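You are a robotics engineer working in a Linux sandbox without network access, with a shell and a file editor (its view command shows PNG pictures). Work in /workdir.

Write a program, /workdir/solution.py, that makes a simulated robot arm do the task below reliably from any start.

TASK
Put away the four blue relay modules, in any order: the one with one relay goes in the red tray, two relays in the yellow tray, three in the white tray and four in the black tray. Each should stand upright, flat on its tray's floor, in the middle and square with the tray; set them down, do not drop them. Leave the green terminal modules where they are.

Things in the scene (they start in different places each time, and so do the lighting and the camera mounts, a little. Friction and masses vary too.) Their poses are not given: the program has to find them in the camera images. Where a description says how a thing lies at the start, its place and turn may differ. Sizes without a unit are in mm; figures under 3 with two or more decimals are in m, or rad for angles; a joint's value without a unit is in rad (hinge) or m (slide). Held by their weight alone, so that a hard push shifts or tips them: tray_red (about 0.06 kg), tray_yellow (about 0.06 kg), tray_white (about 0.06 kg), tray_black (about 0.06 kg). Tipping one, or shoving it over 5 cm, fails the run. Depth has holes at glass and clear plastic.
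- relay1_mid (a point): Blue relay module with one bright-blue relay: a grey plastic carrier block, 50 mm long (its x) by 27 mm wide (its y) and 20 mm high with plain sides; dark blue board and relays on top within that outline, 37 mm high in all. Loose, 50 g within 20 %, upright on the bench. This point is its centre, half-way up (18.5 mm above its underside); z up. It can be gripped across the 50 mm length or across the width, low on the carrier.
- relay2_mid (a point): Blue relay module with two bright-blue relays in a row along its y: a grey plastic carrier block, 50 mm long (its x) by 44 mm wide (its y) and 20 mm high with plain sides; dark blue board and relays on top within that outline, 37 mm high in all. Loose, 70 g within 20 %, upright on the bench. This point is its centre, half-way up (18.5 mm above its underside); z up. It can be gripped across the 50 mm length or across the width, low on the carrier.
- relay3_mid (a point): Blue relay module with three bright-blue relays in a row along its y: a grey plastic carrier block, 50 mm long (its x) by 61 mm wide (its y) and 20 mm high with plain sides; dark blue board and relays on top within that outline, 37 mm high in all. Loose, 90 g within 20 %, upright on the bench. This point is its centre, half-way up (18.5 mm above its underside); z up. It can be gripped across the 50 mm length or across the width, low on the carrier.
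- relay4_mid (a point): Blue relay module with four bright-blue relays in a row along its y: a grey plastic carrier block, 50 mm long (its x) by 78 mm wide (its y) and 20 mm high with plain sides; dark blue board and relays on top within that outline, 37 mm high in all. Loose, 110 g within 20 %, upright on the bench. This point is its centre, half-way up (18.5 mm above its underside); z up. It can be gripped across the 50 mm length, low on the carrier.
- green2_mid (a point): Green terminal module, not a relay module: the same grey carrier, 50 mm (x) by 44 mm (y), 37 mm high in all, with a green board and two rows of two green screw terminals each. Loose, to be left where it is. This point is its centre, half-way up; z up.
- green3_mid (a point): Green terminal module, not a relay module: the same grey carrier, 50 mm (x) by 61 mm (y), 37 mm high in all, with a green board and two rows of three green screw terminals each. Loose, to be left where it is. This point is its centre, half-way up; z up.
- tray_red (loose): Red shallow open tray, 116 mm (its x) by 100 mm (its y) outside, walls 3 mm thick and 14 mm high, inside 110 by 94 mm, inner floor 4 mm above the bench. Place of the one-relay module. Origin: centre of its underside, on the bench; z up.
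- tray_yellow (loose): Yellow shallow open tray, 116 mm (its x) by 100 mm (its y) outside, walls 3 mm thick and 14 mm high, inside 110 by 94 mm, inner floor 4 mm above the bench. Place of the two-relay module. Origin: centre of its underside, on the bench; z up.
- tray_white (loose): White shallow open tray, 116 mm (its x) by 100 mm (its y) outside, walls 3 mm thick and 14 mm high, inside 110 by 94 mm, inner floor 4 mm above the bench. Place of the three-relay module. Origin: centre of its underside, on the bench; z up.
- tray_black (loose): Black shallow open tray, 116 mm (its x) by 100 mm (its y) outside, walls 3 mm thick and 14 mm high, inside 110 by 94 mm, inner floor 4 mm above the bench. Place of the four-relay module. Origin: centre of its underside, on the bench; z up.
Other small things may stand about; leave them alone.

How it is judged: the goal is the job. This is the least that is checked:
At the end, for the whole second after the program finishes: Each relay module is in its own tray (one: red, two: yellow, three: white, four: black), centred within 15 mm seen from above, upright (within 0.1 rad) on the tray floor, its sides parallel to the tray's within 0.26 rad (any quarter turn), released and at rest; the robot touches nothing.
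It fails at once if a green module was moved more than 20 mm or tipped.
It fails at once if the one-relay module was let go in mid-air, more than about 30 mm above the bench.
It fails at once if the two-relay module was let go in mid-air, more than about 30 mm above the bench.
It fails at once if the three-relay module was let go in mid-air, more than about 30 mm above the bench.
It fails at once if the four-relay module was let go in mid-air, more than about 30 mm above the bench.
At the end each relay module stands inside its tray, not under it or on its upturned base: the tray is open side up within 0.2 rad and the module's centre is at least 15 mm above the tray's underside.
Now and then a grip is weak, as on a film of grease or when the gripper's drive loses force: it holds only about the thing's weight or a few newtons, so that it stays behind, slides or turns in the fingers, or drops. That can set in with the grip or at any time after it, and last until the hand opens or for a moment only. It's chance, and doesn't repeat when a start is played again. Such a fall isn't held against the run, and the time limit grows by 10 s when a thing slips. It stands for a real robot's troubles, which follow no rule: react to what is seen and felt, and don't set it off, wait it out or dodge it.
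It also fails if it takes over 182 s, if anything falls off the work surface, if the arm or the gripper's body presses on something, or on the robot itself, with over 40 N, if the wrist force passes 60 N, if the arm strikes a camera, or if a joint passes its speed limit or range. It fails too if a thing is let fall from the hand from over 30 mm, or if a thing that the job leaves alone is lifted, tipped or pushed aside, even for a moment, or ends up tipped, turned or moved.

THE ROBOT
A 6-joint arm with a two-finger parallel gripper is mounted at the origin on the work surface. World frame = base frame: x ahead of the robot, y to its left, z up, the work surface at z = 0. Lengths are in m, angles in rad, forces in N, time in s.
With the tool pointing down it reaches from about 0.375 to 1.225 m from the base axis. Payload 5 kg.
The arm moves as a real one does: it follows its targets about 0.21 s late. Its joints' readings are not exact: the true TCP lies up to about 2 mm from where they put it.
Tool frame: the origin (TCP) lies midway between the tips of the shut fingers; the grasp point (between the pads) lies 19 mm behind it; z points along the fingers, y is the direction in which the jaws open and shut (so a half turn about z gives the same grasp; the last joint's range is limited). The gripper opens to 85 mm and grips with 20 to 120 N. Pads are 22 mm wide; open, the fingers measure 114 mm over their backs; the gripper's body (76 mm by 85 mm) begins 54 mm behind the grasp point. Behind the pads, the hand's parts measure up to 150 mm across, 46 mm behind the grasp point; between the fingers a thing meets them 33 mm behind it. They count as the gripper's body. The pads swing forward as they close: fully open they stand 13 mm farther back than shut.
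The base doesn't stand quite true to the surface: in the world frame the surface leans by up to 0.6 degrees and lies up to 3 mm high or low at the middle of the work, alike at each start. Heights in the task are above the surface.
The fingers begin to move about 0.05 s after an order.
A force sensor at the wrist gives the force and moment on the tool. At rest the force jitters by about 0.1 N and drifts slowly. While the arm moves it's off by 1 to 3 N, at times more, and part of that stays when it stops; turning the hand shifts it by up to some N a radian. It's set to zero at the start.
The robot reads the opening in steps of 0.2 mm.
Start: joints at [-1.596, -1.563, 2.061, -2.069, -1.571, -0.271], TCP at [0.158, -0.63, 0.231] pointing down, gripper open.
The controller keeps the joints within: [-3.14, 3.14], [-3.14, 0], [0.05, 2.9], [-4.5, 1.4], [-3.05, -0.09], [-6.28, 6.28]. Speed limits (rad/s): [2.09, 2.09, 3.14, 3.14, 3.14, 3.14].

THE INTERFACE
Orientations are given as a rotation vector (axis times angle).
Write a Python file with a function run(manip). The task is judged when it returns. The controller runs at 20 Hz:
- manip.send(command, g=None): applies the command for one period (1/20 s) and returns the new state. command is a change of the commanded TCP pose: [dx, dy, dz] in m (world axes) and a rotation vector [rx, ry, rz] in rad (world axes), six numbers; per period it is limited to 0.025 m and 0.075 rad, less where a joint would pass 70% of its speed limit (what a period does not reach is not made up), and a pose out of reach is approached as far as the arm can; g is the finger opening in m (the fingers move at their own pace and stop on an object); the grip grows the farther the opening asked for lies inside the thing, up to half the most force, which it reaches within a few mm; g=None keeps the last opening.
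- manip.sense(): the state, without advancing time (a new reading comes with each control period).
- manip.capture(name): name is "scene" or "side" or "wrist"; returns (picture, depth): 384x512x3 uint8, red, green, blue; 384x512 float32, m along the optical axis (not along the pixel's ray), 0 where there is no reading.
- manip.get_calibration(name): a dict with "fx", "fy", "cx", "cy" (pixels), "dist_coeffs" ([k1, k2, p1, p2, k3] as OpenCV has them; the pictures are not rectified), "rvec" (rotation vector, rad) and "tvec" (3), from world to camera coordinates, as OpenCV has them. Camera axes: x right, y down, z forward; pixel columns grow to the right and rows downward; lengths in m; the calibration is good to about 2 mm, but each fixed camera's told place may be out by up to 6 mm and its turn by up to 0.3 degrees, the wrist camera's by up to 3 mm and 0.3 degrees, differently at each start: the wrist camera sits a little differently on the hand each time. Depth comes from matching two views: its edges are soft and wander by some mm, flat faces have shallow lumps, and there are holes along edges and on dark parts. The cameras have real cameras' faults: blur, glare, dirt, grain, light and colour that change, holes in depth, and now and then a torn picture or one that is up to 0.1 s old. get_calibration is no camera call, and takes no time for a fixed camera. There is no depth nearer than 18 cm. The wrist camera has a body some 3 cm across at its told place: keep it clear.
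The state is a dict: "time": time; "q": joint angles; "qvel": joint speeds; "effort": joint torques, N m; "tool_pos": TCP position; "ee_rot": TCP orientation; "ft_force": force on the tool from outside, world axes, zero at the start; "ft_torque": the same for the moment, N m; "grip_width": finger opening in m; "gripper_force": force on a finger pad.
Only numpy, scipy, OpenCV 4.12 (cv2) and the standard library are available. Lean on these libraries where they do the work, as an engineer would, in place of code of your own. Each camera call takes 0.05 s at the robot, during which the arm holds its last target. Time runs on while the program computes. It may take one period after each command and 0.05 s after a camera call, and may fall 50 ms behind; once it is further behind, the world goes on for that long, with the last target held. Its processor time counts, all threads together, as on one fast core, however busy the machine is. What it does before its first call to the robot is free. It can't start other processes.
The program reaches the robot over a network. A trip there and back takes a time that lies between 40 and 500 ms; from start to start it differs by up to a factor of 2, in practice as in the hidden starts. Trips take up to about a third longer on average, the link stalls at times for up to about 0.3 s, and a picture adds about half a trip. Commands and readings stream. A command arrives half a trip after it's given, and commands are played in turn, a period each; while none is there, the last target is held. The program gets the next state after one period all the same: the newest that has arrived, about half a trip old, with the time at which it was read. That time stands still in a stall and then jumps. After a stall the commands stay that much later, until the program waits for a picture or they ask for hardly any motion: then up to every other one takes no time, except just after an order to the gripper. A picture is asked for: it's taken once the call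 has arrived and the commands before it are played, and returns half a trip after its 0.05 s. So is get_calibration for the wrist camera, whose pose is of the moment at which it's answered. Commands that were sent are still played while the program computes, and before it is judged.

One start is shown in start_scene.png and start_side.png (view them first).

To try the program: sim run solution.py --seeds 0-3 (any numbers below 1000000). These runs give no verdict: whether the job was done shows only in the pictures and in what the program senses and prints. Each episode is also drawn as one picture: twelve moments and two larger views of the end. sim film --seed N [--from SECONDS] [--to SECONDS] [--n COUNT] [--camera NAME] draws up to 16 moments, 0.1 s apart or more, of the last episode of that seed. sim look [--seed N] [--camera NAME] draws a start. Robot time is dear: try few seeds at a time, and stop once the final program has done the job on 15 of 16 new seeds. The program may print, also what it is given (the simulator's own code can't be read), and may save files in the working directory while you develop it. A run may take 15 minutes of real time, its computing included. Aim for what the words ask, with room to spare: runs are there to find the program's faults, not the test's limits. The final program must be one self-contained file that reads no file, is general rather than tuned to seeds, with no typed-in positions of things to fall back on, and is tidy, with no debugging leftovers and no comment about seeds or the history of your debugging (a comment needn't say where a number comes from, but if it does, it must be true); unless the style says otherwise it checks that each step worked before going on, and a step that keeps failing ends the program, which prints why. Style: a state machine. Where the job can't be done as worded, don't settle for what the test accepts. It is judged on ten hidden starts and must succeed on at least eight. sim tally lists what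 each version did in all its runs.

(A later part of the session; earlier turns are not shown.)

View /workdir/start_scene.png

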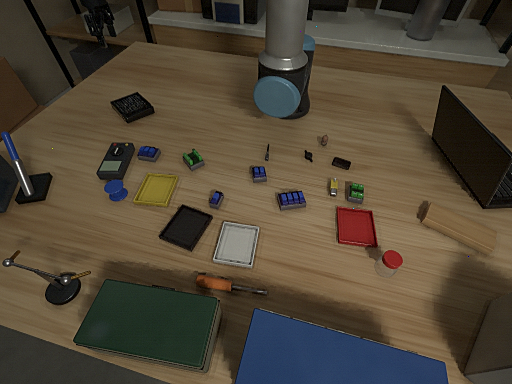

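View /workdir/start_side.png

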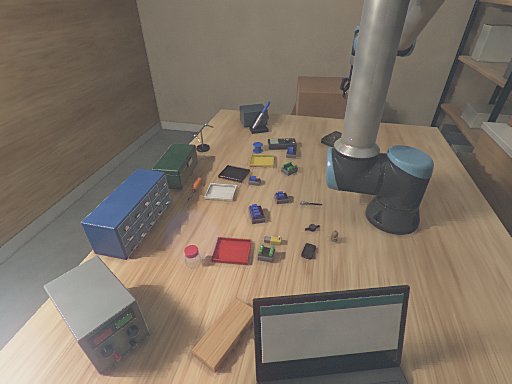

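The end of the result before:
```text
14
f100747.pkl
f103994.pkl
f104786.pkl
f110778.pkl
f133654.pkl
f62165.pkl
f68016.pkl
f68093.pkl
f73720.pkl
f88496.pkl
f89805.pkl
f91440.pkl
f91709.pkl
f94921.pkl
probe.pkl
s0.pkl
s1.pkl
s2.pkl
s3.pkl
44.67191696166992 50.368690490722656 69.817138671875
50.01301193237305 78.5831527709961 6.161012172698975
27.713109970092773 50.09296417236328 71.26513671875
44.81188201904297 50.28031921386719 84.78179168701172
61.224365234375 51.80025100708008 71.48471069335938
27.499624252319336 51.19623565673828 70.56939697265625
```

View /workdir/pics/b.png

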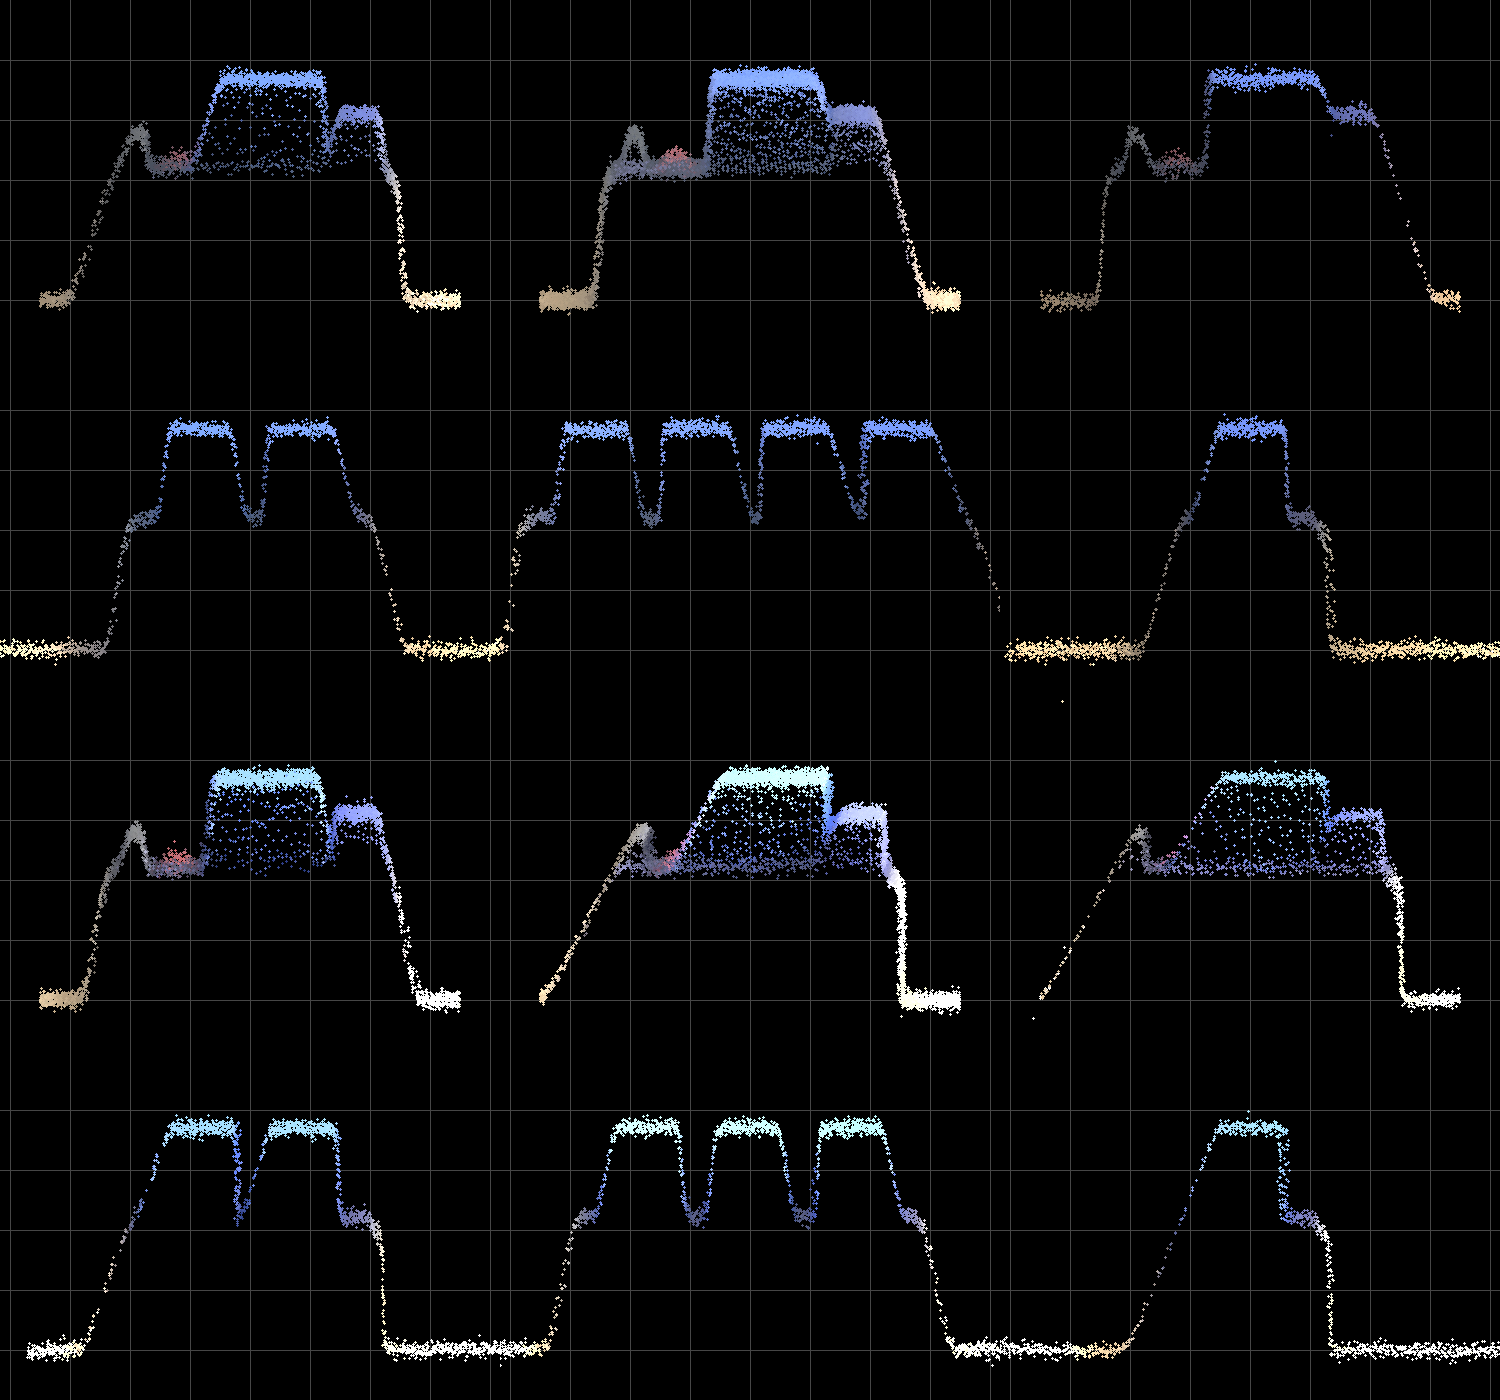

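```bash
cd /workdir; cat > solution.py <<'E'
"""Put the four blue relay modules away, each in the tray of its colour.

The fixed cameras say roughly where the trays and the blue things are. The wrist camera then
measures each from straight above: a shape model fitted to the depth gives a module's relay
count and pose, the rim gives a tray's pose. A module counts as done only once it has been seen
standing properly in its tray; one that slipped, fell or sits badly is looked at and picked anew.

Lengths are in m, angles in rad. Poses of things have z as height above the bench; each carries
the world z of the bench at its place, which is added when the arm is sent there.
"""
import itertools
from collections import Counter
from dataclasses import dataclass

import cv2
import numpy as np
from scipy import ndimage
from scipy.optimize import least_squares, linear_sum_assignment
from scipy.spatial.transform import Rotation

MM = 1e-3
UP = np.array([0.0, 0.0, 1.0])

# The things
TRAY_OF = {1: "red", 2: "yellow", 3: "white", 4: "black"}
TRAY_RGB = {"red": (1.0, 0.3, 0.3), "yellow": (1.05, 0.95, 0.35),      # per bench brightness
            "white": (1.1, 1.1, 1.1), "black": (0.25, 0.25, 0.25)}
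RIM_HALF = np.array([56.5, 48.5]) * MM          # to the middle of the walls
TRAY_FLOOR = 4 * MM
MODULE_LENGTH, MODULE_HEIGHT, RELAY_PITCH = 50 * MM, 37 * MM, 17 * MM

# What counts as put away
MAX_OFFSET, MAX_TURN, MAX_TILT = 7 * MM, 0.12, 0.06

# The robot
PERIOD = 0.05
HOME_ROT = Rotation.from_euler("xz", [np.pi, -np.pi / 2])       # pointing down, jaws along x
MIN_REACH, MAX_REACH = 0.375, 0.95
MAX_OPENING, PAD_HALF_WIDTH = 85 * MM, 11 * MM
FREE_SPEED, CARRY_SPEED, NEAR_SPEED, TURN_SPEED = 0.40, 0.25, 0.10, 1.2     # peaks, per second
LOOK_HEIGHT = 0.115             # of the TCP; keeps module tops beyond the least depth range
CARRY_CLEARANCE = 25 * MM
SQUEEZE = 16 * MM               # how far inside the module the fingers are sent
RELEASE_GAP = 14 * MM
FIRM_GRIP, TOUCH_FORCE, BUMP_FORCE = 15.0, 2.5, 12.0            # N

MAX_PICKS, MAX_SURVEYS, MAX_LOOKS = 6, 4, 3
TIME_LIMIT = 182.0


class Failure(Exception):
    """The job cannot go on; the message says why."""


# ------------------------------------------------------------------------------------ geometry

def turn(angle):
    return Rotation.from_euler("z", angle)


def distance(a, b):
    """Distance seen from above."""
    return float(np.hypot(a[0] - b[0], a[1] - b[1]))


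def box_distance(points, boxes):
    """Signed distance of each point to the nearest of the boxes (rows of low, high corner)."""
    q = np.abs(points[:, None] - boxes.mean(1)) - (boxes[:, 1] - boxes[:, 0]) / 2
    return (np.linalg.norm(np.maximum(q, 0), axis=2) + np.minimum(q.max(2), 0)).min(1)


def box_corners(boxes):
    return np.array([corner for box in boxes for corner in itertools.product(*box.T)])


def module_size(relays):
    return np.array([MODULE_LENGTH, 10 * MM + relays * RELAY_PITCH, MODULE_HEIGHT])


def module_outline(relays):
    """The box around a module; the origin is the centre of its underside."""
    x, y, z = module_size(relays)
    return np.array([[[-x / 2, -y / 2, 0], [x / 2, y / 2, z]]])


def module_shape(relays):
    """A module as boxes: the carrier with its board, and a relay and a terminal per channel."""
    half = module_size(relays)[1] / 2 / MM
    boxes = [[(-25, -half, 0), (25, half, 22)]]
    for y in (np.arange(relays) - (relays - 1) / 2) * RELAY_PITCH / MM:
        boxes += [[(-6.5, y - 6.2, 10), (12.5, y + 6.2, 37)], [(14, y - 7.5, 10), (22.5, y + 7.5, 31)]]
    return np.array(boxes) * MM


def tip_setback(opening):
    """How far the fingertips stand behind the TCP; they swing on an arc."""
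    return 13 * MM * (opening / MAX_OPENING) ** 2.6


def hand_shape(opening):
    """The hand as boxes in the tool frame: pads, knuckles, linkage, body, camera, wrist."""
    y, tip = opening / 2 / MM, -tip_setback(opening) / MM
    finger = np.array([[(-11, y, tip - 38), (11, y + 14.5, tip)], [(-18, y, -70), (18, y + 28, tip - 36)]])
    rest = [[(-20, -75, -130), (20, 75, -54)], [(-43, -43, -200), (43, 43, -73)],
            [(45, -20, -165), (87, 25, -122)], [(-60, -60, -330), (60, 60, -180)]]
    return np.concatenate([finger, np.sort(finger * (1, -1, 1), axis=1), rest]) * MM


@dataclass
class Module:
    relays: int
    pos: np.ndarray             # centre of the underside
    rot: Rotation
    bench: float

    @property
    def tilt(self):
        return float(np.arccos(np.clip(self.rot.apply(UP)[2], -1, 1)))

    @property
    def centre(self):
        return self.pos + self.rot.apply(UP * MODULE_HEIGHT / 2)


@dataclass
class Tray:
    pos: np.ndarray             # centre of the inner floor
    yaw: float
    bench: float = 0.0


def seat_errors(module, tray):
    """A module's offset from the tray's middle, turn from square, tilt and height over the floor."""
    x_axis = module.rot.apply([1, 0, 0])
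    skew = (np.arctan2(x_axis[1], x_axis[0]) - tray.yaw + np.pi / 4) % (np.pi / 2) - np.pi / 4
    return distance(module.centre, tray.pos), abs(skew), module.tilt, module.pos[2] - tray.pos[2]


# ---------------------------------------------------------------------------------- perception

class Camera:
    def __init__(self, manip, name, tool_pose=None):
        """With tool_pose (of the arm at rest), the camera's pose is kept in the tool frame."""
        self.manip, self.name = manip, name
        cal = manip.get_calibration(name)
        matrix = np.array([[cal["fx"], 0, cal["cx"]], [0, cal["fy"], cal["cy"]], [0, 0, 1]])
        pixels = np.dstack(np.meshgrid(np.arange(512), np.arange(384))).astype(np.float32)
        rays = cv2.undistortPoints(pixels.reshape(-1, 1, 2), matrix, np.asarray(cal["dist_coeffs"]))
        self.rays = np.dstack([rays.reshape(384, 512, 2), np.ones((384, 512), np.float32)])
        self.rot = Rotation.from_rotvec(cal["rvec"]).inv()
        self.pos = -self.rot.apply(cal["tvec"])
        if tool_pose is not None:
            pos, rot = tool_pose
            self.pos, self.rot = rot.inv().apply(self.pos - pos), rot.inv() * self.rot

    def view(self, tool_pose=None):
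        pos, rot = self.pos, self.rot
        if tool_pose is not None:
            pos, rot = tool_pose[0] + tool_pose[1].apply(pos), tool_pose[1] * rot
        picture, depth = self.manip.capture(self.name)
        return View(picture, depth, (self.rays * depth[..., None]) @ rot.as_matrix().T + pos)


class View:
    """One picture as coloured points, with z as height above the bench plane fitted to it."""

    def __init__(self, picture, depth, world):
        valid = (depth > 0) & HeightMap.covers(world)
        # Soft depth edges hang a skirt of false points behind every thing.
        filled = np.where(depth > 0, depth, cv2.medianBlur(depth, 5))
        step = cv2.morphologyEx(filled, cv2.MORPH_GRADIENT, np.ones((3, 3), np.uint8))
        self.solid = (step < 0.028 * depth)[valid]
        self.points, self.rgb = world[valid], picture[valid].astype(np.float32)
        self.plane = self._fit_plane(self.points[::13])
        self.points[:, 2] -= self.bench(self.points)
        red, green, blue = self.rgb.T
        self.blue = (blue - np.maximum(red, green) > 0.2 * blue) & (blue > 45)
        self.brightness = np.median(self.rgb[np.abs(self.points[:, 2]) < 2 * MM][::13, :2])

    @staticmethod
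    def _fit_plane(points):
        design = np.c_[points[:, :2], np.ones(len(points))]
        near = np.abs(points[:, 2]) < 25 * MM
        if near.sum() < 300:
            raise Failure("a camera does not see the bench")
        for band in np.array([8, 4, 3, 2, 2, 2]) * MM:
            plane = np.linalg.lstsq(design[near], points[near, 2], rcond=None)[0]
            near = np.abs(points[:, 2] - design @ plane) < band
        return plane

    def bench(self, points):
        """World z of the bench under the points."""
        return points[..., :2] @ self.plane[:2] + self.plane[2]

    def around(self, pos, radius):
        return np.hypot(*(self.points[:, :2] - pos[:2]).T) < radius


class HeightMap:
    """Height of whatever stands on the part of the bench ahead of the robot."""
    LOW, HIGH, CELL = np.array([0.1, -0.75]), np.array([1.0, 0.75]), 2 * MM
    SHAPE = tuple(np.round((HIGH - LOW) / CELL).astype(int) + 1)

    def __init__(self):
        self.height = np.zeros(self.SHAPE, np.float32)

    @classmethod
    def covers(cls, points):
        x, y = points[..., 0], points[..., 1]
        return (x > cls.LOW[0]) & (x < cls.HIGH[0]) & (y > cls.LOW[1]) & (y < cls.HIGH[1])

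    @classmethod
    def cells(cls, points):
        return tuple(np.round((points[:, :2] - cls.LOW) / cls.CELL).astype(int).T)

    @classmethod
    def places(cls, cells):
        return np.asarray(cells) * cls.CELL + cls.LOW

    @classmethod
    def clusters(cls, points, gap):
        """Label the points; those within about the gap of each other, seen from above, go together."""
        grid = np.zeros(cls.SHAPE, np.uint8)
        grid[cls.cells(points)] = 1
        grid = cv2.dilate(grid, np.ones((round(gap / cls.CELL),) * 2, np.uint8))
        return cv2.connectedComponents(grid)[1][cls.cells(points)]

    def update(self, view, spread=1):
        """Take over what the view shows; spread (cells) closes the gaps between far points."""
        points = view.points[view.solid]
        seen = np.full(self.SHAPE, -1.0, np.float32)
        np.maximum.at(seen, self.cells(points), points[:, 2].astype(np.float32))
        seen = cv2.dilate(seen, np.ones((spread, spread), np.uint8))
        self.height = np.where(seen > -1, seen, self.height)

    def erase(self, module):
        corners = module.pos + module.rot.apply(box_corners(module_outline(module.relays)))
        hull = cv2.convexHull(np.int32(np.round((corners[:, :2] - self.LOW) / self.CELL))[:, ::-1].copy())
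        cv2.fillConvexPoly(self.height, hull, 0)
        cv2.polylines(self.height, [hull], True, 0, 3)

    def tops(self, least=6 * MM):
        cells = np.argwhere(self.height > least)
        return np.c_[self.places(cells), self.height[tuple(cells.T)]]

    def obstacles(self, pos, radius):
        """Points filling what stands around pos."""
        tops = self.tops()
        tops = tops[np.hypot(*(tops[:, :2] - pos[:2]).T) < radius]
        columns = np.concatenate([tops - UP * drop for drop in np.arange(0, 0.2, 15 * MM)])
        return columns[columns[:, 2] > 0]

    def highest(self, start, end, radius):
        """The greatest height within the radius of the line from start to end."""
        lane = np.zeros(self.SHAPE, np.uint8)
        a, b = np.transpose(self.cells(np.array([start, end])))[:, ::-1].tolist()
        cv2.line(lane, a, b, 1, round(2 * radius / self.CELL))
        return float(self.height[lane > 0].max(initial=0))


def in_reach(pos):
    return MIN_REACH - 0.03 < np.hypot(pos[0], pos[1]) < MAX_REACH


def blue_spots(view, least_points):
    """Centres of the low, module-sized blue things, the likeliest modules first."""
    points = view.points[view.blue & (view.points[:, 2] > 10 * MM)]
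    labels, spots = HeightMap.clusters(points, 10 * MM), []
    for label in np.flatnonzero(np.bincount(labels) >= least_points):
        part = points[labels == label]
        top, centre = np.percentile(part[:, 2], 90), np.median(part, axis=0)
        if top < 80 * MM and np.ptp(part[:, :2], axis=0).max() < 0.16 and in_reach(centre):
            spots.append((abs(top - MODULE_HEIGHT), centre))
    return [centre for _, centre in sorted(spots, key=lambda spot: spot[0])]


def rim_distance(xy, pos, yaw):
    """Signed distance, positive outward, to the middle of the walls of a tray at that pose."""
    local = (xy - pos[:2]) @ turn(yaw).as_matrix()[:2, :2]
    return (np.abs(local) - RIM_HALF).max(-1)


def tray_guesses(view, count):
    """The places that look most like a tray's raised rim and floor, best first."""
    cells, weight, total = HeightMap.cells(view.points), *np.zeros((2, *HeightMap.SHAPE), np.float32)
    np.add.at(weight, cells, 1)
    np.add.at(total, cells, np.clip(view.points[:, 2], -2 * MM, 25 * MM).astype(np.float32))
    weight, total = (cv2.GaussianBlur(grid, (0, 0), 1.2)[::2, ::2] for grid in (weight, total))
    height = (total + 0.01 * TRAY_FLOOR) / (weight + 0.01)
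    half, cell = 21, 2 * HeightMap.CELL
    xy = np.moveaxis(np.mgrid[-half:half + 1, -half:half + 1], 0, -1) * cell
    yaws, scores = np.radians(np.arange(-90, 90, 7.5)), []
    for yaw in yaws:
        rim = rim_distance(xy, np.zeros(2), yaw)
        ridge = 7 * MM * np.exp(-(rim / (4 * MM)) ** 2)
        template = (ridge + TRAY_FLOOR / (1 + np.exp(rim / (2 * MM)))).astype(np.float32)
        mask = (rim < 14 * MM).astype(np.float32)
        error = cv2.matchTemplate(height, template, cv2.TM_SQDIFF, mask=mask)
        scores.append(error / mask.sum())
    best, which = np.min(scores, axis=0), np.argmin(scores, axis=0)
    peaks = np.argwhere(best == ndimage.minimum_filter(best, 41))
    peaks = sorted(map(tuple, peaks), key=lambda peak: best[peak])
    guesses = [Tray(np.r_[HeightMap.places(2 * (np.array(peak) + half)), TRAY_FLOOR], yaws[which[peak]])
               for peak in peaks]
    return [guess for guess in guesses if in_reach(guess.pos)][:count]


def fit_tray(view, guess):
    """The tray near the guess, from its rim in a wrist view; None unless most of the rim shows."""
    height = view.points[:, 2]
    xy = view.points[(height > 8 * MM) & (height < 17 * MM) & view.around(guess.pos, 0.1), :2][::2]
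    if len(xy) < 150:
        return None
    fits = []
    for quarter in (0, np.pi / 2):
        pose = np.r_[guess.pos[:2], guess.yaw + quarter]
        for scale in (6 * MM, 1.5 * MM):
            fit = least_squares(lambda p: rim_distance(xy, p, p[2]), pose, loss="cauchy",
                                f_scale=scale, x_scale=[MM, MM, 0.02], max_nfev=25)
            pose = fit.x
        fits.append(fit)
    fit = min(fits, key=lambda fit: fit.cost)
    pos = np.r_[fit.x[:2], TRAY_FLOOR]
    on_rim = xy[np.abs(fit.fun) < 2.5 * MM] - pos[:2]
    sectors = np.histogram(np.arctan2(on_rim[:, 1], on_rim[:, 0]), 36, (-np.pi, np.pi))[0]
    if np.mean(sectors >= 2) < 0.75:
        return None
    return Tray(pos, fit.x[2], float(view.bench(pos)))


def tray_colour(view, tray):
    floor = view.around(tray.pos, 45 * MM) & (view.points[:, 2] < 8 * MM)
    rim = np.abs(rim_distance(view.points[:, :2], tray.pos, tray.yaw)) < 1.5 * MM
    return np.median(view.rgb[floor | rim], axis=0) / view.brightness


def fit_module(view, spot):
    """The relay module at a blue spot of a wrist view, however it lies; None if it is not one."""
    near = view.around(spot, 65 * MM) & (view.points[:, 2] > 16.5 * MM)
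    points, blue, solid = view.points[near], view.blue[near], view.solid[near]
    seed = blue & (np.hypot(*(points[:, :2] - spot[:2]).T) < 25 * MM)
    if seed.sum() < 30:
        return None
    labels = HeightMap.clusters(points, 2 * MM)
    blob = labels == np.bincount(labels[seed]).argmax()
    surface = points[blob & solid]
    if len(surface) < 150:
        return None
    top = np.percentile(surface[:, 2], 98)
    surface = surface[::max(1, len(surface) // 400)]

    # Start from every way of lying on a face that roughly fills the outline of the blob, or
    # of its blue part in case it touches another thing.
    starts = []
    for outline in (points[blob], points[blob & blue]):
        centre, extent, angle = cv2.minAreaRect(np.float32(outline[:, :2]))
        for relays, lie in itertools.product(TRAY_OF, Rotation.create_group("O")):
            size = np.abs(lie.apply(module_size(relays)))
            if np.abs(size[:2] - extent).max() < 24 * MM and -5 * MM < top - size[2] < 25 * MM:
                rot = turn(np.radians(angle)) * lie
                pos = np.r_[centre, top - size[2] / 2] - rot.apply(UP * MODULE_HEIGHT / 2)
                gaps = box_distance(rot.inv().apply(surface - pos), module_shape(relays))
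                misfit = np.minimum(np.abs(gaps), 6 * MM).mean() + 0.1 * np.abs(size[:2] - extent).sum()
                starts.append((misfit, relays, pos, rot))
    best_score, best = 0.0, None
    for _, relays, pos, rot in sorted(starts, key=lambda start: start[0])[:10]:
        module = Module(relays, pos, rot, float(view.bench(pos)))
        score = refine_module(module, surface, view.points[view.around(spot, 80 * MM)])
        if score > best_score:
            best_score, best = score, module
        if score > 0.85:
            break
    return best if best_score > 0.5 else None


def refine_module(module, surface, scene):
    """Fit the module's pose to the surface points; return from 0 to 1 how well it explains them."""
    shape, pos, rot = module_shape(module.relays), module.pos, module.rot

    def gaps(p):
        return box_distance((Rotation.from_rotvec(p[3:]) * rot).inv().apply(surface - pos - p[:3]), shape)

    fit = least_squares(gaps, np.zeros(6), loss="cauchy", f_scale=1.2 * MM,
                        x_scale=[MM] * 3 + [0.03] * 3, max_nfev=20, ftol=1e-3)
    module.pos, module.rot = pos + fit.x[:3], Rotation.from_rotvec(fit.x[3:]) * rot
    # The camera must not see past the model to the bench, as it would were the model too large.
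    low = scene[scene[:, 2] < 6 * MM][::3]
    under = box_distance(module.rot.inv().apply(low * (1, 1, 0) + UP * module.centre[2] * 0.8 - module.pos), shape)
    return float(np.mean(np.abs(fit.fun) < 1.5 * MM) - 5 * np.sum(under < -2 * MM) / 1000)


# -------------------------------------------------------------------------------- grasp choice

@dataclass
class Plan:
    """TCP poses, with z as height above the bench, and the finger openings that go with them."""
    pick_pos: np.ndarray
    pick_rot: Rotation
    place_pos: np.ndarray
    place_rot: Rotation
    width: float
    opening: float


def clearance(pos, rot, opening, obstacles):
    """The least gap between the hand at that pose and the obstacles or the bench."""
    shape = hand_shape(opening)
    wrist = pos - rot.apply(UP * 0.28)
    if min(np.hypot(*pos[:2]), np.hypot(*wrist[:2])) < MIN_REACH - 0.03:
        return 0.0
    over_bench = (pos + rot.apply(box_corners(shape)))[:, 2].min()
    local = rot.inv().apply(obstacles - pos)
    local = local[(np.abs(local[:, :2]) < 0.1).all(1) & (local[:, 2] < 15 * MM)]
    return min(over_bench + 2 * MM, box_distance(local, shape).min(initial=1.0))


def grasps(module):
    """(cost, TCP position, orientation, width) in the module's frame, for grips on the carrier."""
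    pitches = (0,) if module.tilt < 0.1 else np.radians([0, 20, -20, 45, -45, 55, -55])
    for quarter, pitch, tip_height in itertools.product(range(4), pitches, (7 * MM, 11 * MM)):
        rot = turn(quarter * np.pi / 2) * Rotation.from_euler("x", np.pi) * Rotation.from_euler("y", pitch)
        across_width = quarter % 2 == 0
        width = module_size(module.relays)[int(across_width)]
        lean = np.arccos(np.clip(-(module.rot * rot).apply(UP)[2], -1, 1))
        if lean < np.radians(58) and abs((module.rot * rot).apply([0, 1, 0])[2]) < 0.55:
            tips = UP * (tip_height + PAD_HALF_WIDTH * abs(np.sin(pitch)))
            cost = lean ** 2 + 2 * pitch ** 2 + 200 * tip_height + 0.3 * across_width + 5 * (width > 70 * MM)
            yield cost, tips + rot.apply(UP * tip_setback(width)), rot, width


def plan_move(module, tray, heights):
    """The grasp, and the quarter turn in the tray, with the most room and the least wrist turn."""
    def crowding(gap):
        return np.inf if gap < 1.5 * MM else 800 * max(0.0, 8 * MM - gap)

    def twist(rot):
        return 0.4 * (rot * HOME_ROT.inv()).magnitude()

    reach = 0.13 if module.tilt < 0.1 else 0.3
    at_module, at_tray = heights.obstacles(module.pos, reach), heights.obstacles(tray.pos, reach)
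    options = []
    for cost, pos, rot, width in grasps(module):
        for quarter, gap in itertools.product(range(4), (24 * MM, 14 * MM)):
            seat = turn(tray.yaw + quarter * np.pi / 2)
            plan = Plan(module.pos + module.rot.apply(pos), module.rot * rot, tray.pos + seat.apply(pos),
                        seat * rot, width, min(width + gap, MAX_OPENING))
            tight = quarter % 2 == 0 and module.relays == 4
            options.append((cost + twist(plan.pick_rot) + twist(plan.place_rot) - 80 * gap + 0.2 * tight, plan))
    best_cost, best = np.inf, None
    for cost, plan in sorted(options, key=lambda option: option[0]):
        if cost < best_cost:
            cost += crowding(min(clearance(plan.pick_pos, plan.pick_rot, opening, at_module)
                                 for opening in (plan.opening, plan.width + 6 * MM)))
        if cost < best_cost:
            cost += crowding(clearance(plan.place_pos, plan.place_rot, plan.width + RELEASE_GAP, at_tray))
        if cost < best_cost:
            best_cost, best = cost, plan
    return best


# -------------------------------------------------------------------------------------- motion

class Arm:
    """Keeps track of the commanded TCP pose (pos, rot) and of the newest state."""

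    def __init__(self, manip):
        self.manip, self.state = manip, manip.sense()
        self.pos, self.rot = self.pose

    @property
    def pose(self):
        return np.array(self.state["tool_pos"]), Rotation.from_rotvec(self.state["ee_rot"])

    @property
    def force(self):
        return np.array(self.state["ft_force"])

    @property
    def width(self):
        return self.state["grip_width"]

    def step(self, pos=None, rot=None, opening=None):
        pos, rot = self.pos if pos is None else pos, self.rot if rot is None else rot
        self.state = self.manip.send(np.r_[pos - self.pos, (rot * self.rot.inv()).as_rotvec()], opening)
        self.pos, self.rot = pos, rot

    def wait(self, condition, timeout):
        for _ in range(round(timeout / PERIOD)):
            self.step()
            if condition():
                return True
        return False

    def move(self, pos, rot=None, speed=FREE_SPEED, abort=lambda: False):
        """Send a smooth straight move; False if it was aborted. Does not wait for the arm."""
        start = self.pos
        # Interpolating relative to the home orientation keeps the last joint from winding up.
        first, last = ((r * HOME_ROT.inv()).as_rotvec() for r in (self.rot, self.rot if rot is None else rot))
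        length, angle = np.linalg.norm(pos - start), np.linalg.norm(last - first)
        duration = max(np.pi / 2 * max(length / speed, angle / TURN_SPEED), 2 * np.sqrt(length))
        for phase in np.linspace(0, np.pi, int(duration / PERIOD) + 2)[1:]:
            share = (1 - np.cos(phase)) / 2
            self.step(start + share * (pos - start), Rotation.from_rotvec(first + share * (last - first)) * HOME_ROT)
            if abort():
                return False
        return True

    def settle(self, tolerance=0.5 * MM):
        """Wait for the arm to arrive, making up for any motion that the controller cut short."""
        def arrived():
            pos, rot = self.pose
            return np.linalg.norm(pos - self.pos) < tolerance and (rot * self.rot.inv()).magnitude() < 8 * tolerance

        goal = self.pos, self.rot
        for _ in range(2):
            if self.wait(arrived, 2.5):
                return
            self.pos, self.rot = self.pose
            self.move(*goal, speed=NEAR_SPEED)
        raise Failure(f"the arm does not reach {np.round(goal[0], 3)}")

    def open(self, opening):
        self.step(opening=opening)
        if not self.wait(lambda: self.width > opening - 2.5 * MM, 3.0):
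            raise Failure("the gripper does not open")

    def lower_to_touch(self, lowest, abort):
        """Creep down until something carries the load; False if nothing did by the lowest z."""
        rest = []
        self.wait(lambda: rest.append(self.force[2]), 0.25)
        lead, pace = 3.5 * MM, 0.6 * MM         # the lead bounds the overshoot, whatever the link does
        for _ in range(round(12 / PERIOD)):
            z = self.pose[0][2]
            if self.force[2] - np.mean(rest) > TOUCH_FORCE:
                self.move(np.r_[self.pos[:2], z], speed=NEAR_SPEED)
                return True
            if z < lowest + 0.3 * MM or abort():
                break
            target = np.clip(max(z - lead, lowest), self.pos[2] - pace, self.pos[2])
            self.step(np.r_[self.pos[:2], target])
        return False


# ------------------------------------------------------------------------------- state machine

class Job:
    """Each state is a method that does one step, checks it and returns the next state."""

    def __init__(self, manip):
        self.arm = Arm(manip)
        self.parking = self.arm.pose
        self.wrist = Camera(manip, "wrist", self.arm.pose)
        self.fixed = [Camera(manip, name) for name in ("scene", "side")]
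        self.heights = HeightMap()
        self.trays = {}             # by colour
        self.guesses = []           # trays as a fixed camera saw them
        self.spots = []             # places still to be inspected for a module
        self.done = set()           # relay counts of the modules seen put away
        self.module = self.plan = None
        self.surveys, self.picks = 0, Counter()

    def run(self):
        state = self.survey
        while state is not None:
            if self.arm.state["time"] > TIME_LIMIT + 10 * sum(n - 1 for n in self.picks.values()):
                raise Failure("out of time")
            state = state()

    def report(self, text):
        print(f"{self.arm.state['time']:6.1f} s  {text}")

    # Helpers

    def travel(self, pos, rot):
        """Move the empty hand to a pose, over whatever stands on the way."""
        arm = self.arm
        safe = max(self.heights.highest(arm.pos, pos, 0.09) + 30 * MM, LOOK_HEIGHT - 30 * MM)
        if arm.pos[2] < safe - 5 * MM:
            arm.move(np.r_[arm.pos[:2], safe])
        arm.move(np.r_[pos[:2], max(pos[2], safe)], rot)
        if pos[2] < safe:
            arm.move(pos)

    def look(self, spot, attempt=0):
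        """A wrist view from straight above the spot; later attempts change the viewpoint."""
        rot = turn(0.6 * np.arctan2(spot[1], spot[0]) + 0.35 * attempt) * HOME_ROT
        pos = spot[:2] - rot.apply(self.wrist.pos)[:2] * (1 - 0.25 * (attempt > 0))
        pos *= max(1.0, MIN_REACH / np.linalg.norm(pos))
        z = max(LOOK_HEIGHT + 20 * MM * attempt, self.heights.highest(pos, pos, 0.09) + 30 * MM)
        self.arm.step(opening=MAX_OPENING)
        self.travel(np.r_[pos, z], rot)
        self.arm.settle()
        view = self.wrist.view(self.arm.pose)
        self.heights.update(view)
        return view

    def holding(self):
        """Whether anything keeps the fingers from closing."""
        return self.arm.width > self.plan.width - SQUEEZE + 2.5 * MM

    def hang(self):
        """How far the held module may reach below the TCP."""
        return max(self.plan.pick_pos[2], self.plan.place_pos[2] - TRAY_FLOOR)

    # States

    def survey(self):
        """Find the candidates with a fixed camera, the arm out of its way."""
        if self.surveys == MAX_SURVEYS:
            missing = f"modules {sorted(set(TRAY_OF) - self.done)}" if self.trays else "all four trays"
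            raise Failure(f"cannot find {missing}")
        if self.surveys:
            self.travel(*self.parking)
            self.arm.settle(3 * MM)
        view = self.fixed[self.surveys % 2].view()
        self.surveys += 1
        self.heights.update(view, spread=3)
        filled = [self.trays[TRAY_OF[relays]].pos for relays in self.done]
        spots = [spot for spot in blue_spots(view, 8) if all(distance(spot, pos) > 35 * MM for pos in filled)]
        self.spots = spots[:len(TRAY_OF) - len(self.done) + self.surveys - 1]
        if self.trays:
            return self.choose
        self.guesses = tray_guesses(view, 6)
        return self.measure_trays

    def measure_trays(self):
        """Look at the likeliest trays until four are confirmed, and tell them apart by colour."""
        trays, colours = [], []
        for guess in sorted(self.guesses[:4], key=lambda guess: guess.pos[1]) + self.guesses[4:]:
            for attempt in range(2):
                view = self.look(guess.pos, attempt)
                tray = fit_tray(view, guess)
                if tray is not None:
                    break
            if tray is not None and all(distance(tray.pos, other.pos) > 60 * MM for other in trays):
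                trays.append(tray)
                colours.append(tray_colour(view, tray))
            if len(trays) == len(TRAY_RGB):
                mismatch = ((np.array(list(TRAY_RGB.values()))[:, None] - colours) ** 2).sum(2)
                self.trays = {name: trays[i] for name, i in zip(TRAY_RGB, linear_sum_assignment(mismatch)[1])}
                return self.choose
        self.report(f"only {len(trays)} trays confirmed")
        return self.survey

    def choose(self):
        """Go on with the nearest place not yet inspected."""
        if self.spots:
            self.spots.sort(key=lambda spot: distance(spot, self.arm.pos))
            return self.inspect
        return self.finish if len(self.done) == len(TRAY_OF) else self.survey

    def inspect(self):
        """Measure the module at the first spot, and the trays near it; is it put away?"""
        spot, module = self.spots.pop(0), None
        for attempt in range(MAX_LOOKS):
            view = self.look(spot, attempt)
            found = [blue for blue in blue_spots(view, 40) if distance(blue, spot) < 45 * MM]
            if found:
                spot = min(found, key=lambda blue: distance(blue, spot))
                module = fit_module(view, spot)
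            if module is not None or (attempt and not found):
                break
        for name, tray in self.trays.items():
            if distance(tray.pos, spot) < 0.1:
                self.trays[name] = fit_tray(view, tray) or tray
        if module is None:
            self.report(f"no relay module at {np.round(spot[:2], 3)}")
            return self.choose
        self.module = module
        self.spots = [other for other in self.spots if distance(other, module.centre) > 25 * MM]
        name = TRAY_OF[module.relays]
        offset, skew, tilt, lift = seat_errors(module, self.trays[name])
        if offset < MAX_OFFSET and skew < MAX_TURN and tilt < MAX_TILT and abs(lift) < 3 * MM:
            self.report(f"module {module.relays} stands in the {name} tray: {offset / MM:.1f} mm off "
                        f"the middle, {skew:.3f} rad off square, tilted {tilt:.3f} rad")
            self.done.add(module.relays)
            return self.choose
        self.report(f"module {module.relays} is at {np.round(module.pos, 3)}, tilted {tilt:.2f} rad")
        self.done.discard(module.relays)
        return self.approach

    def approach(self):
        """Choose the grasp and bring the open fingers around the module."""
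        arm, module = self.arm, self.module
        self.picks[module.relays] += 1
        if self.picks[module.relays] > MAX_PICKS:
            raise Failure(f"module {module.relays} is not in its tray after {MAX_PICKS} tries")
        self.heights.erase(module)
        self.plan = plan = plan_move(module, self.trays[TRAY_OF[module.relays]], self.heights)
        if plan is None:
            raise Failure(f"no grasp of module {module.relays} has room for the hand")
        goal = plan.pick_pos + UP * module.bench
        above = goal - plan.pick_rot.apply(UP * 55 * MM)
        arm.step(opening=plan.opening)
        arm.move(np.r_[above[:2], max(above[2], arm.pos[2] - 30 * MM)], plan.pick_rot)
        arm.move(above)
        arm.settle(2 * MM)
        rest = arm.force

        def bumped():
            return np.linalg.norm(arm.force - rest) > BUMP_FORCE

        if arm.move(goal, speed=NEAR_SPEED, abort=bumped):
            arm.wait(lambda: bumped() or np.linalg.norm(arm.pose[0] - goal) < MM, 2.5)
        if bumped():
            self.report("the fingers met something on the way down")
            return self.retreat
        return self.grip

    def grip(self):
        """Close the fingers; they must stop firmly at the module's width."""
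        arm, width = self.arm, self.plan.width
        arm.step(opening=width - SQUEEZE)
        firm = arm.wait(lambda: arm.state["gripper_force"] > FIRM_GRIP and arm.width < width + 3 * MM, 2.0)
        arm.wait(lambda: False, 0.15)
        if firm and abs(arm.width - width) < 3 * MM:
            return self.carry
        self.report(f"bad grip: {arm.width / MM:.1f} mm, {arm.state['gripper_force']:.0f} N")
        arm.open(self.plan.opening)
        return self.retreat

    def carry(self):
        """Lift the module and take it over its tray, watching that it stays in the hand."""
        arm, plan = self.arm, self.plan
        tray = self.trays[TRAY_OF[self.module.relays]]
        radius = np.linalg.norm(module_size(self.module.relays)[:2]) / 2 + 15 * MM
        hand_radius = 0.09 if self.module.tilt < 0.1 else 0.25
        z = max(self.heights.highest(arm.pos, plan.place_pos, max(radius, 50 * MM)) + self.hang(),
                self.heights.highest(arm.pos, plan.place_pos, hand_radius) - 35 * MM,
                arm.pos[2] - self.module.bench) + CARRY_CLEARANCE + max(tray.bench, self.module.bench)
        for pos, rot, speed in ((arm.pos, plan.pick_rot, NEAR_SPEED), (plan.place_pos, plan.place_rot, CARRY_SPEED)):
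            if not arm.move(np.r_[pos[:2], z], rot, speed, abort=lambda: not self.holding()):
                return self.recover
        return self.set_down

    def set_down(self):
        """Lower the module until the tray carries it."""
        arm = self.arm
        goal = self.plan.place_pos + UP * self.trays[TRAY_OF[self.module.relays]].bench
        arm.move(goal + UP * 18 * MM, speed=NEAR_SPEED)
        arm.settle(MM)
        touched = self.holding() and arm.lower_to_touch(goal[2] - 5 * MM, abort=lambda: not self.holding())
        if not self.holding():
            return self.recover
        self.report(f"{'touched down' if touched else 'felt no touch'} "
                    f"{(arm.pose[0][2] - goal[2]) / MM:+.1f} mm from the expected height")
        return self.release

    def release(self):
        arm = self.arm
        arm.wait(lambda: False, 0.2)
        arm.open(min(self.plan.width + RELEASE_GAP, MAX_OPENING))
        return self.retreat

    def retreat(self):
        """Draw the fingers back from the module, then have another look at it."""
        arm = self.arm
        self.spots.insert(0, arm.pos)
        arm.move(arm.pos - arm.rot.apply(UP * 50 * MM), speed=2 * NEAR_SPEED)
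        return self.inspect

    def recover(self):
        """The module has left the hand: look for it there, and recheck what it may have hit."""
        where = self.arm.pose[0]
        self.report(f"module {self.module.relays} slipped out near {np.round(where, 3)}")
        self.arm.move(self.arm.pos + UP * 30 * MM)
        view = self.look(where, attempt=1)
        near = [spot for spot in blue_spots(view, 40) if distance(spot, where) < 0.15]
        self.spots = near + [spot for spot in self.spots if all(distance(spot, new) > 30 * MM for new in near)]
        return self.choose

    def finish(self):
        self.report("all four modules are put away")


def run(manip):
    try:
        Job(manip).run()
    except Failure as failure:
        print(f"stopped: {failure}")
E
cat > off.py <<'E'
import pickle,glob,time,numpy as np,cv2,sys
import solution as S
np.set_printoptions(precision=3,suppress=True,linewidth=200)
class M:
    def __init__(s,shot): s.s=shot
    def get_calibration(s,n): return s.s[3]
    def capture(s,n): return s.s[1],s.s[2]
def view(shot): return S.Camera(M(shot),shot[0]).view()
if __name__=='__main__':
  outs=[]
  for f in sorted(glob.glob('data/[fs]*.pkl')):
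    shots=pickle.load(open(f,'rb'))[0]
    t=time.process_time(); v=view(shots[int(sys.argv[1])]); t1=time.process_time(); g=S.tray_guesses(v,6); t2=time.process_time(); b=S.blue_spots(v,8)
    print(f,round(t1-t,2),round(t2-t1,2),[(x*1000).round().astype(int).tolist() for x in b])
    o=np.zeros((*S.HeightMap.SHAPE,3),np.uint8); o[S.HeightMap.cells(v.points)]=v.rgb[:,::-1]; o=cv2.dilate(o,np.ones((2,2)))
    px=lambda p:tuple(int(x) for x in ((p[:2]-S.HeightMap.LOW)/.002)[::-1])
    for i,t in enumerate(g):
        c=t.pos+S.turn(t.yaw).apply([[.058,.05,0],[.058,-.05,0],[-.058,-.05,0],[-.058,.05,0]])
        cv2.polylines(o,[np.array([px(p) for p in c])],True,(0,255,0) if i<4 else (255,0,255),1); cv2.putText(o,str(i),px(t.pos),0,.5,(0,255,0),2)
    for i,p in enumerate(b): cv2.circle(o,px(p),20,(255,255,0) if i<4 else (0,0,255),1)
    outs.append(o[80:360,60:700])
  cv2.imwrite('pics/off.png',np.vstack([np.hstack(outs[i:i+3]) for i in range(0,18,3)]))
E
python3 off.py 0
cat > off2.py <<'E'
from off import *
for f in sorted(glob.glob('data/s*.pkl')):
    shots=pickle.load(open(f,'rb'))[0]; g=S.tray_guesses(view(shots[0]),4); print(f)
    for sh in shots[2:]:
        v=view(sh)
        for x in g:
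            t0=time.process_time();t=S.fit_tray(v,x)
            if t: print('  tray',t.pos,round(t.yaw,3),t.pos-x.pos,S.tray_colour(v,t),round(time.process_time()-t0,2))
        for b in S.blue_spots(v,40):
            t0=time.process_time();m=S.fit_module(v,b)
            print('  blue',b,m and (m.relays,m.pos,m.rot.as_euler('xyz')),round(time.process_time()-t0,2))
E
python3 off2.py
```

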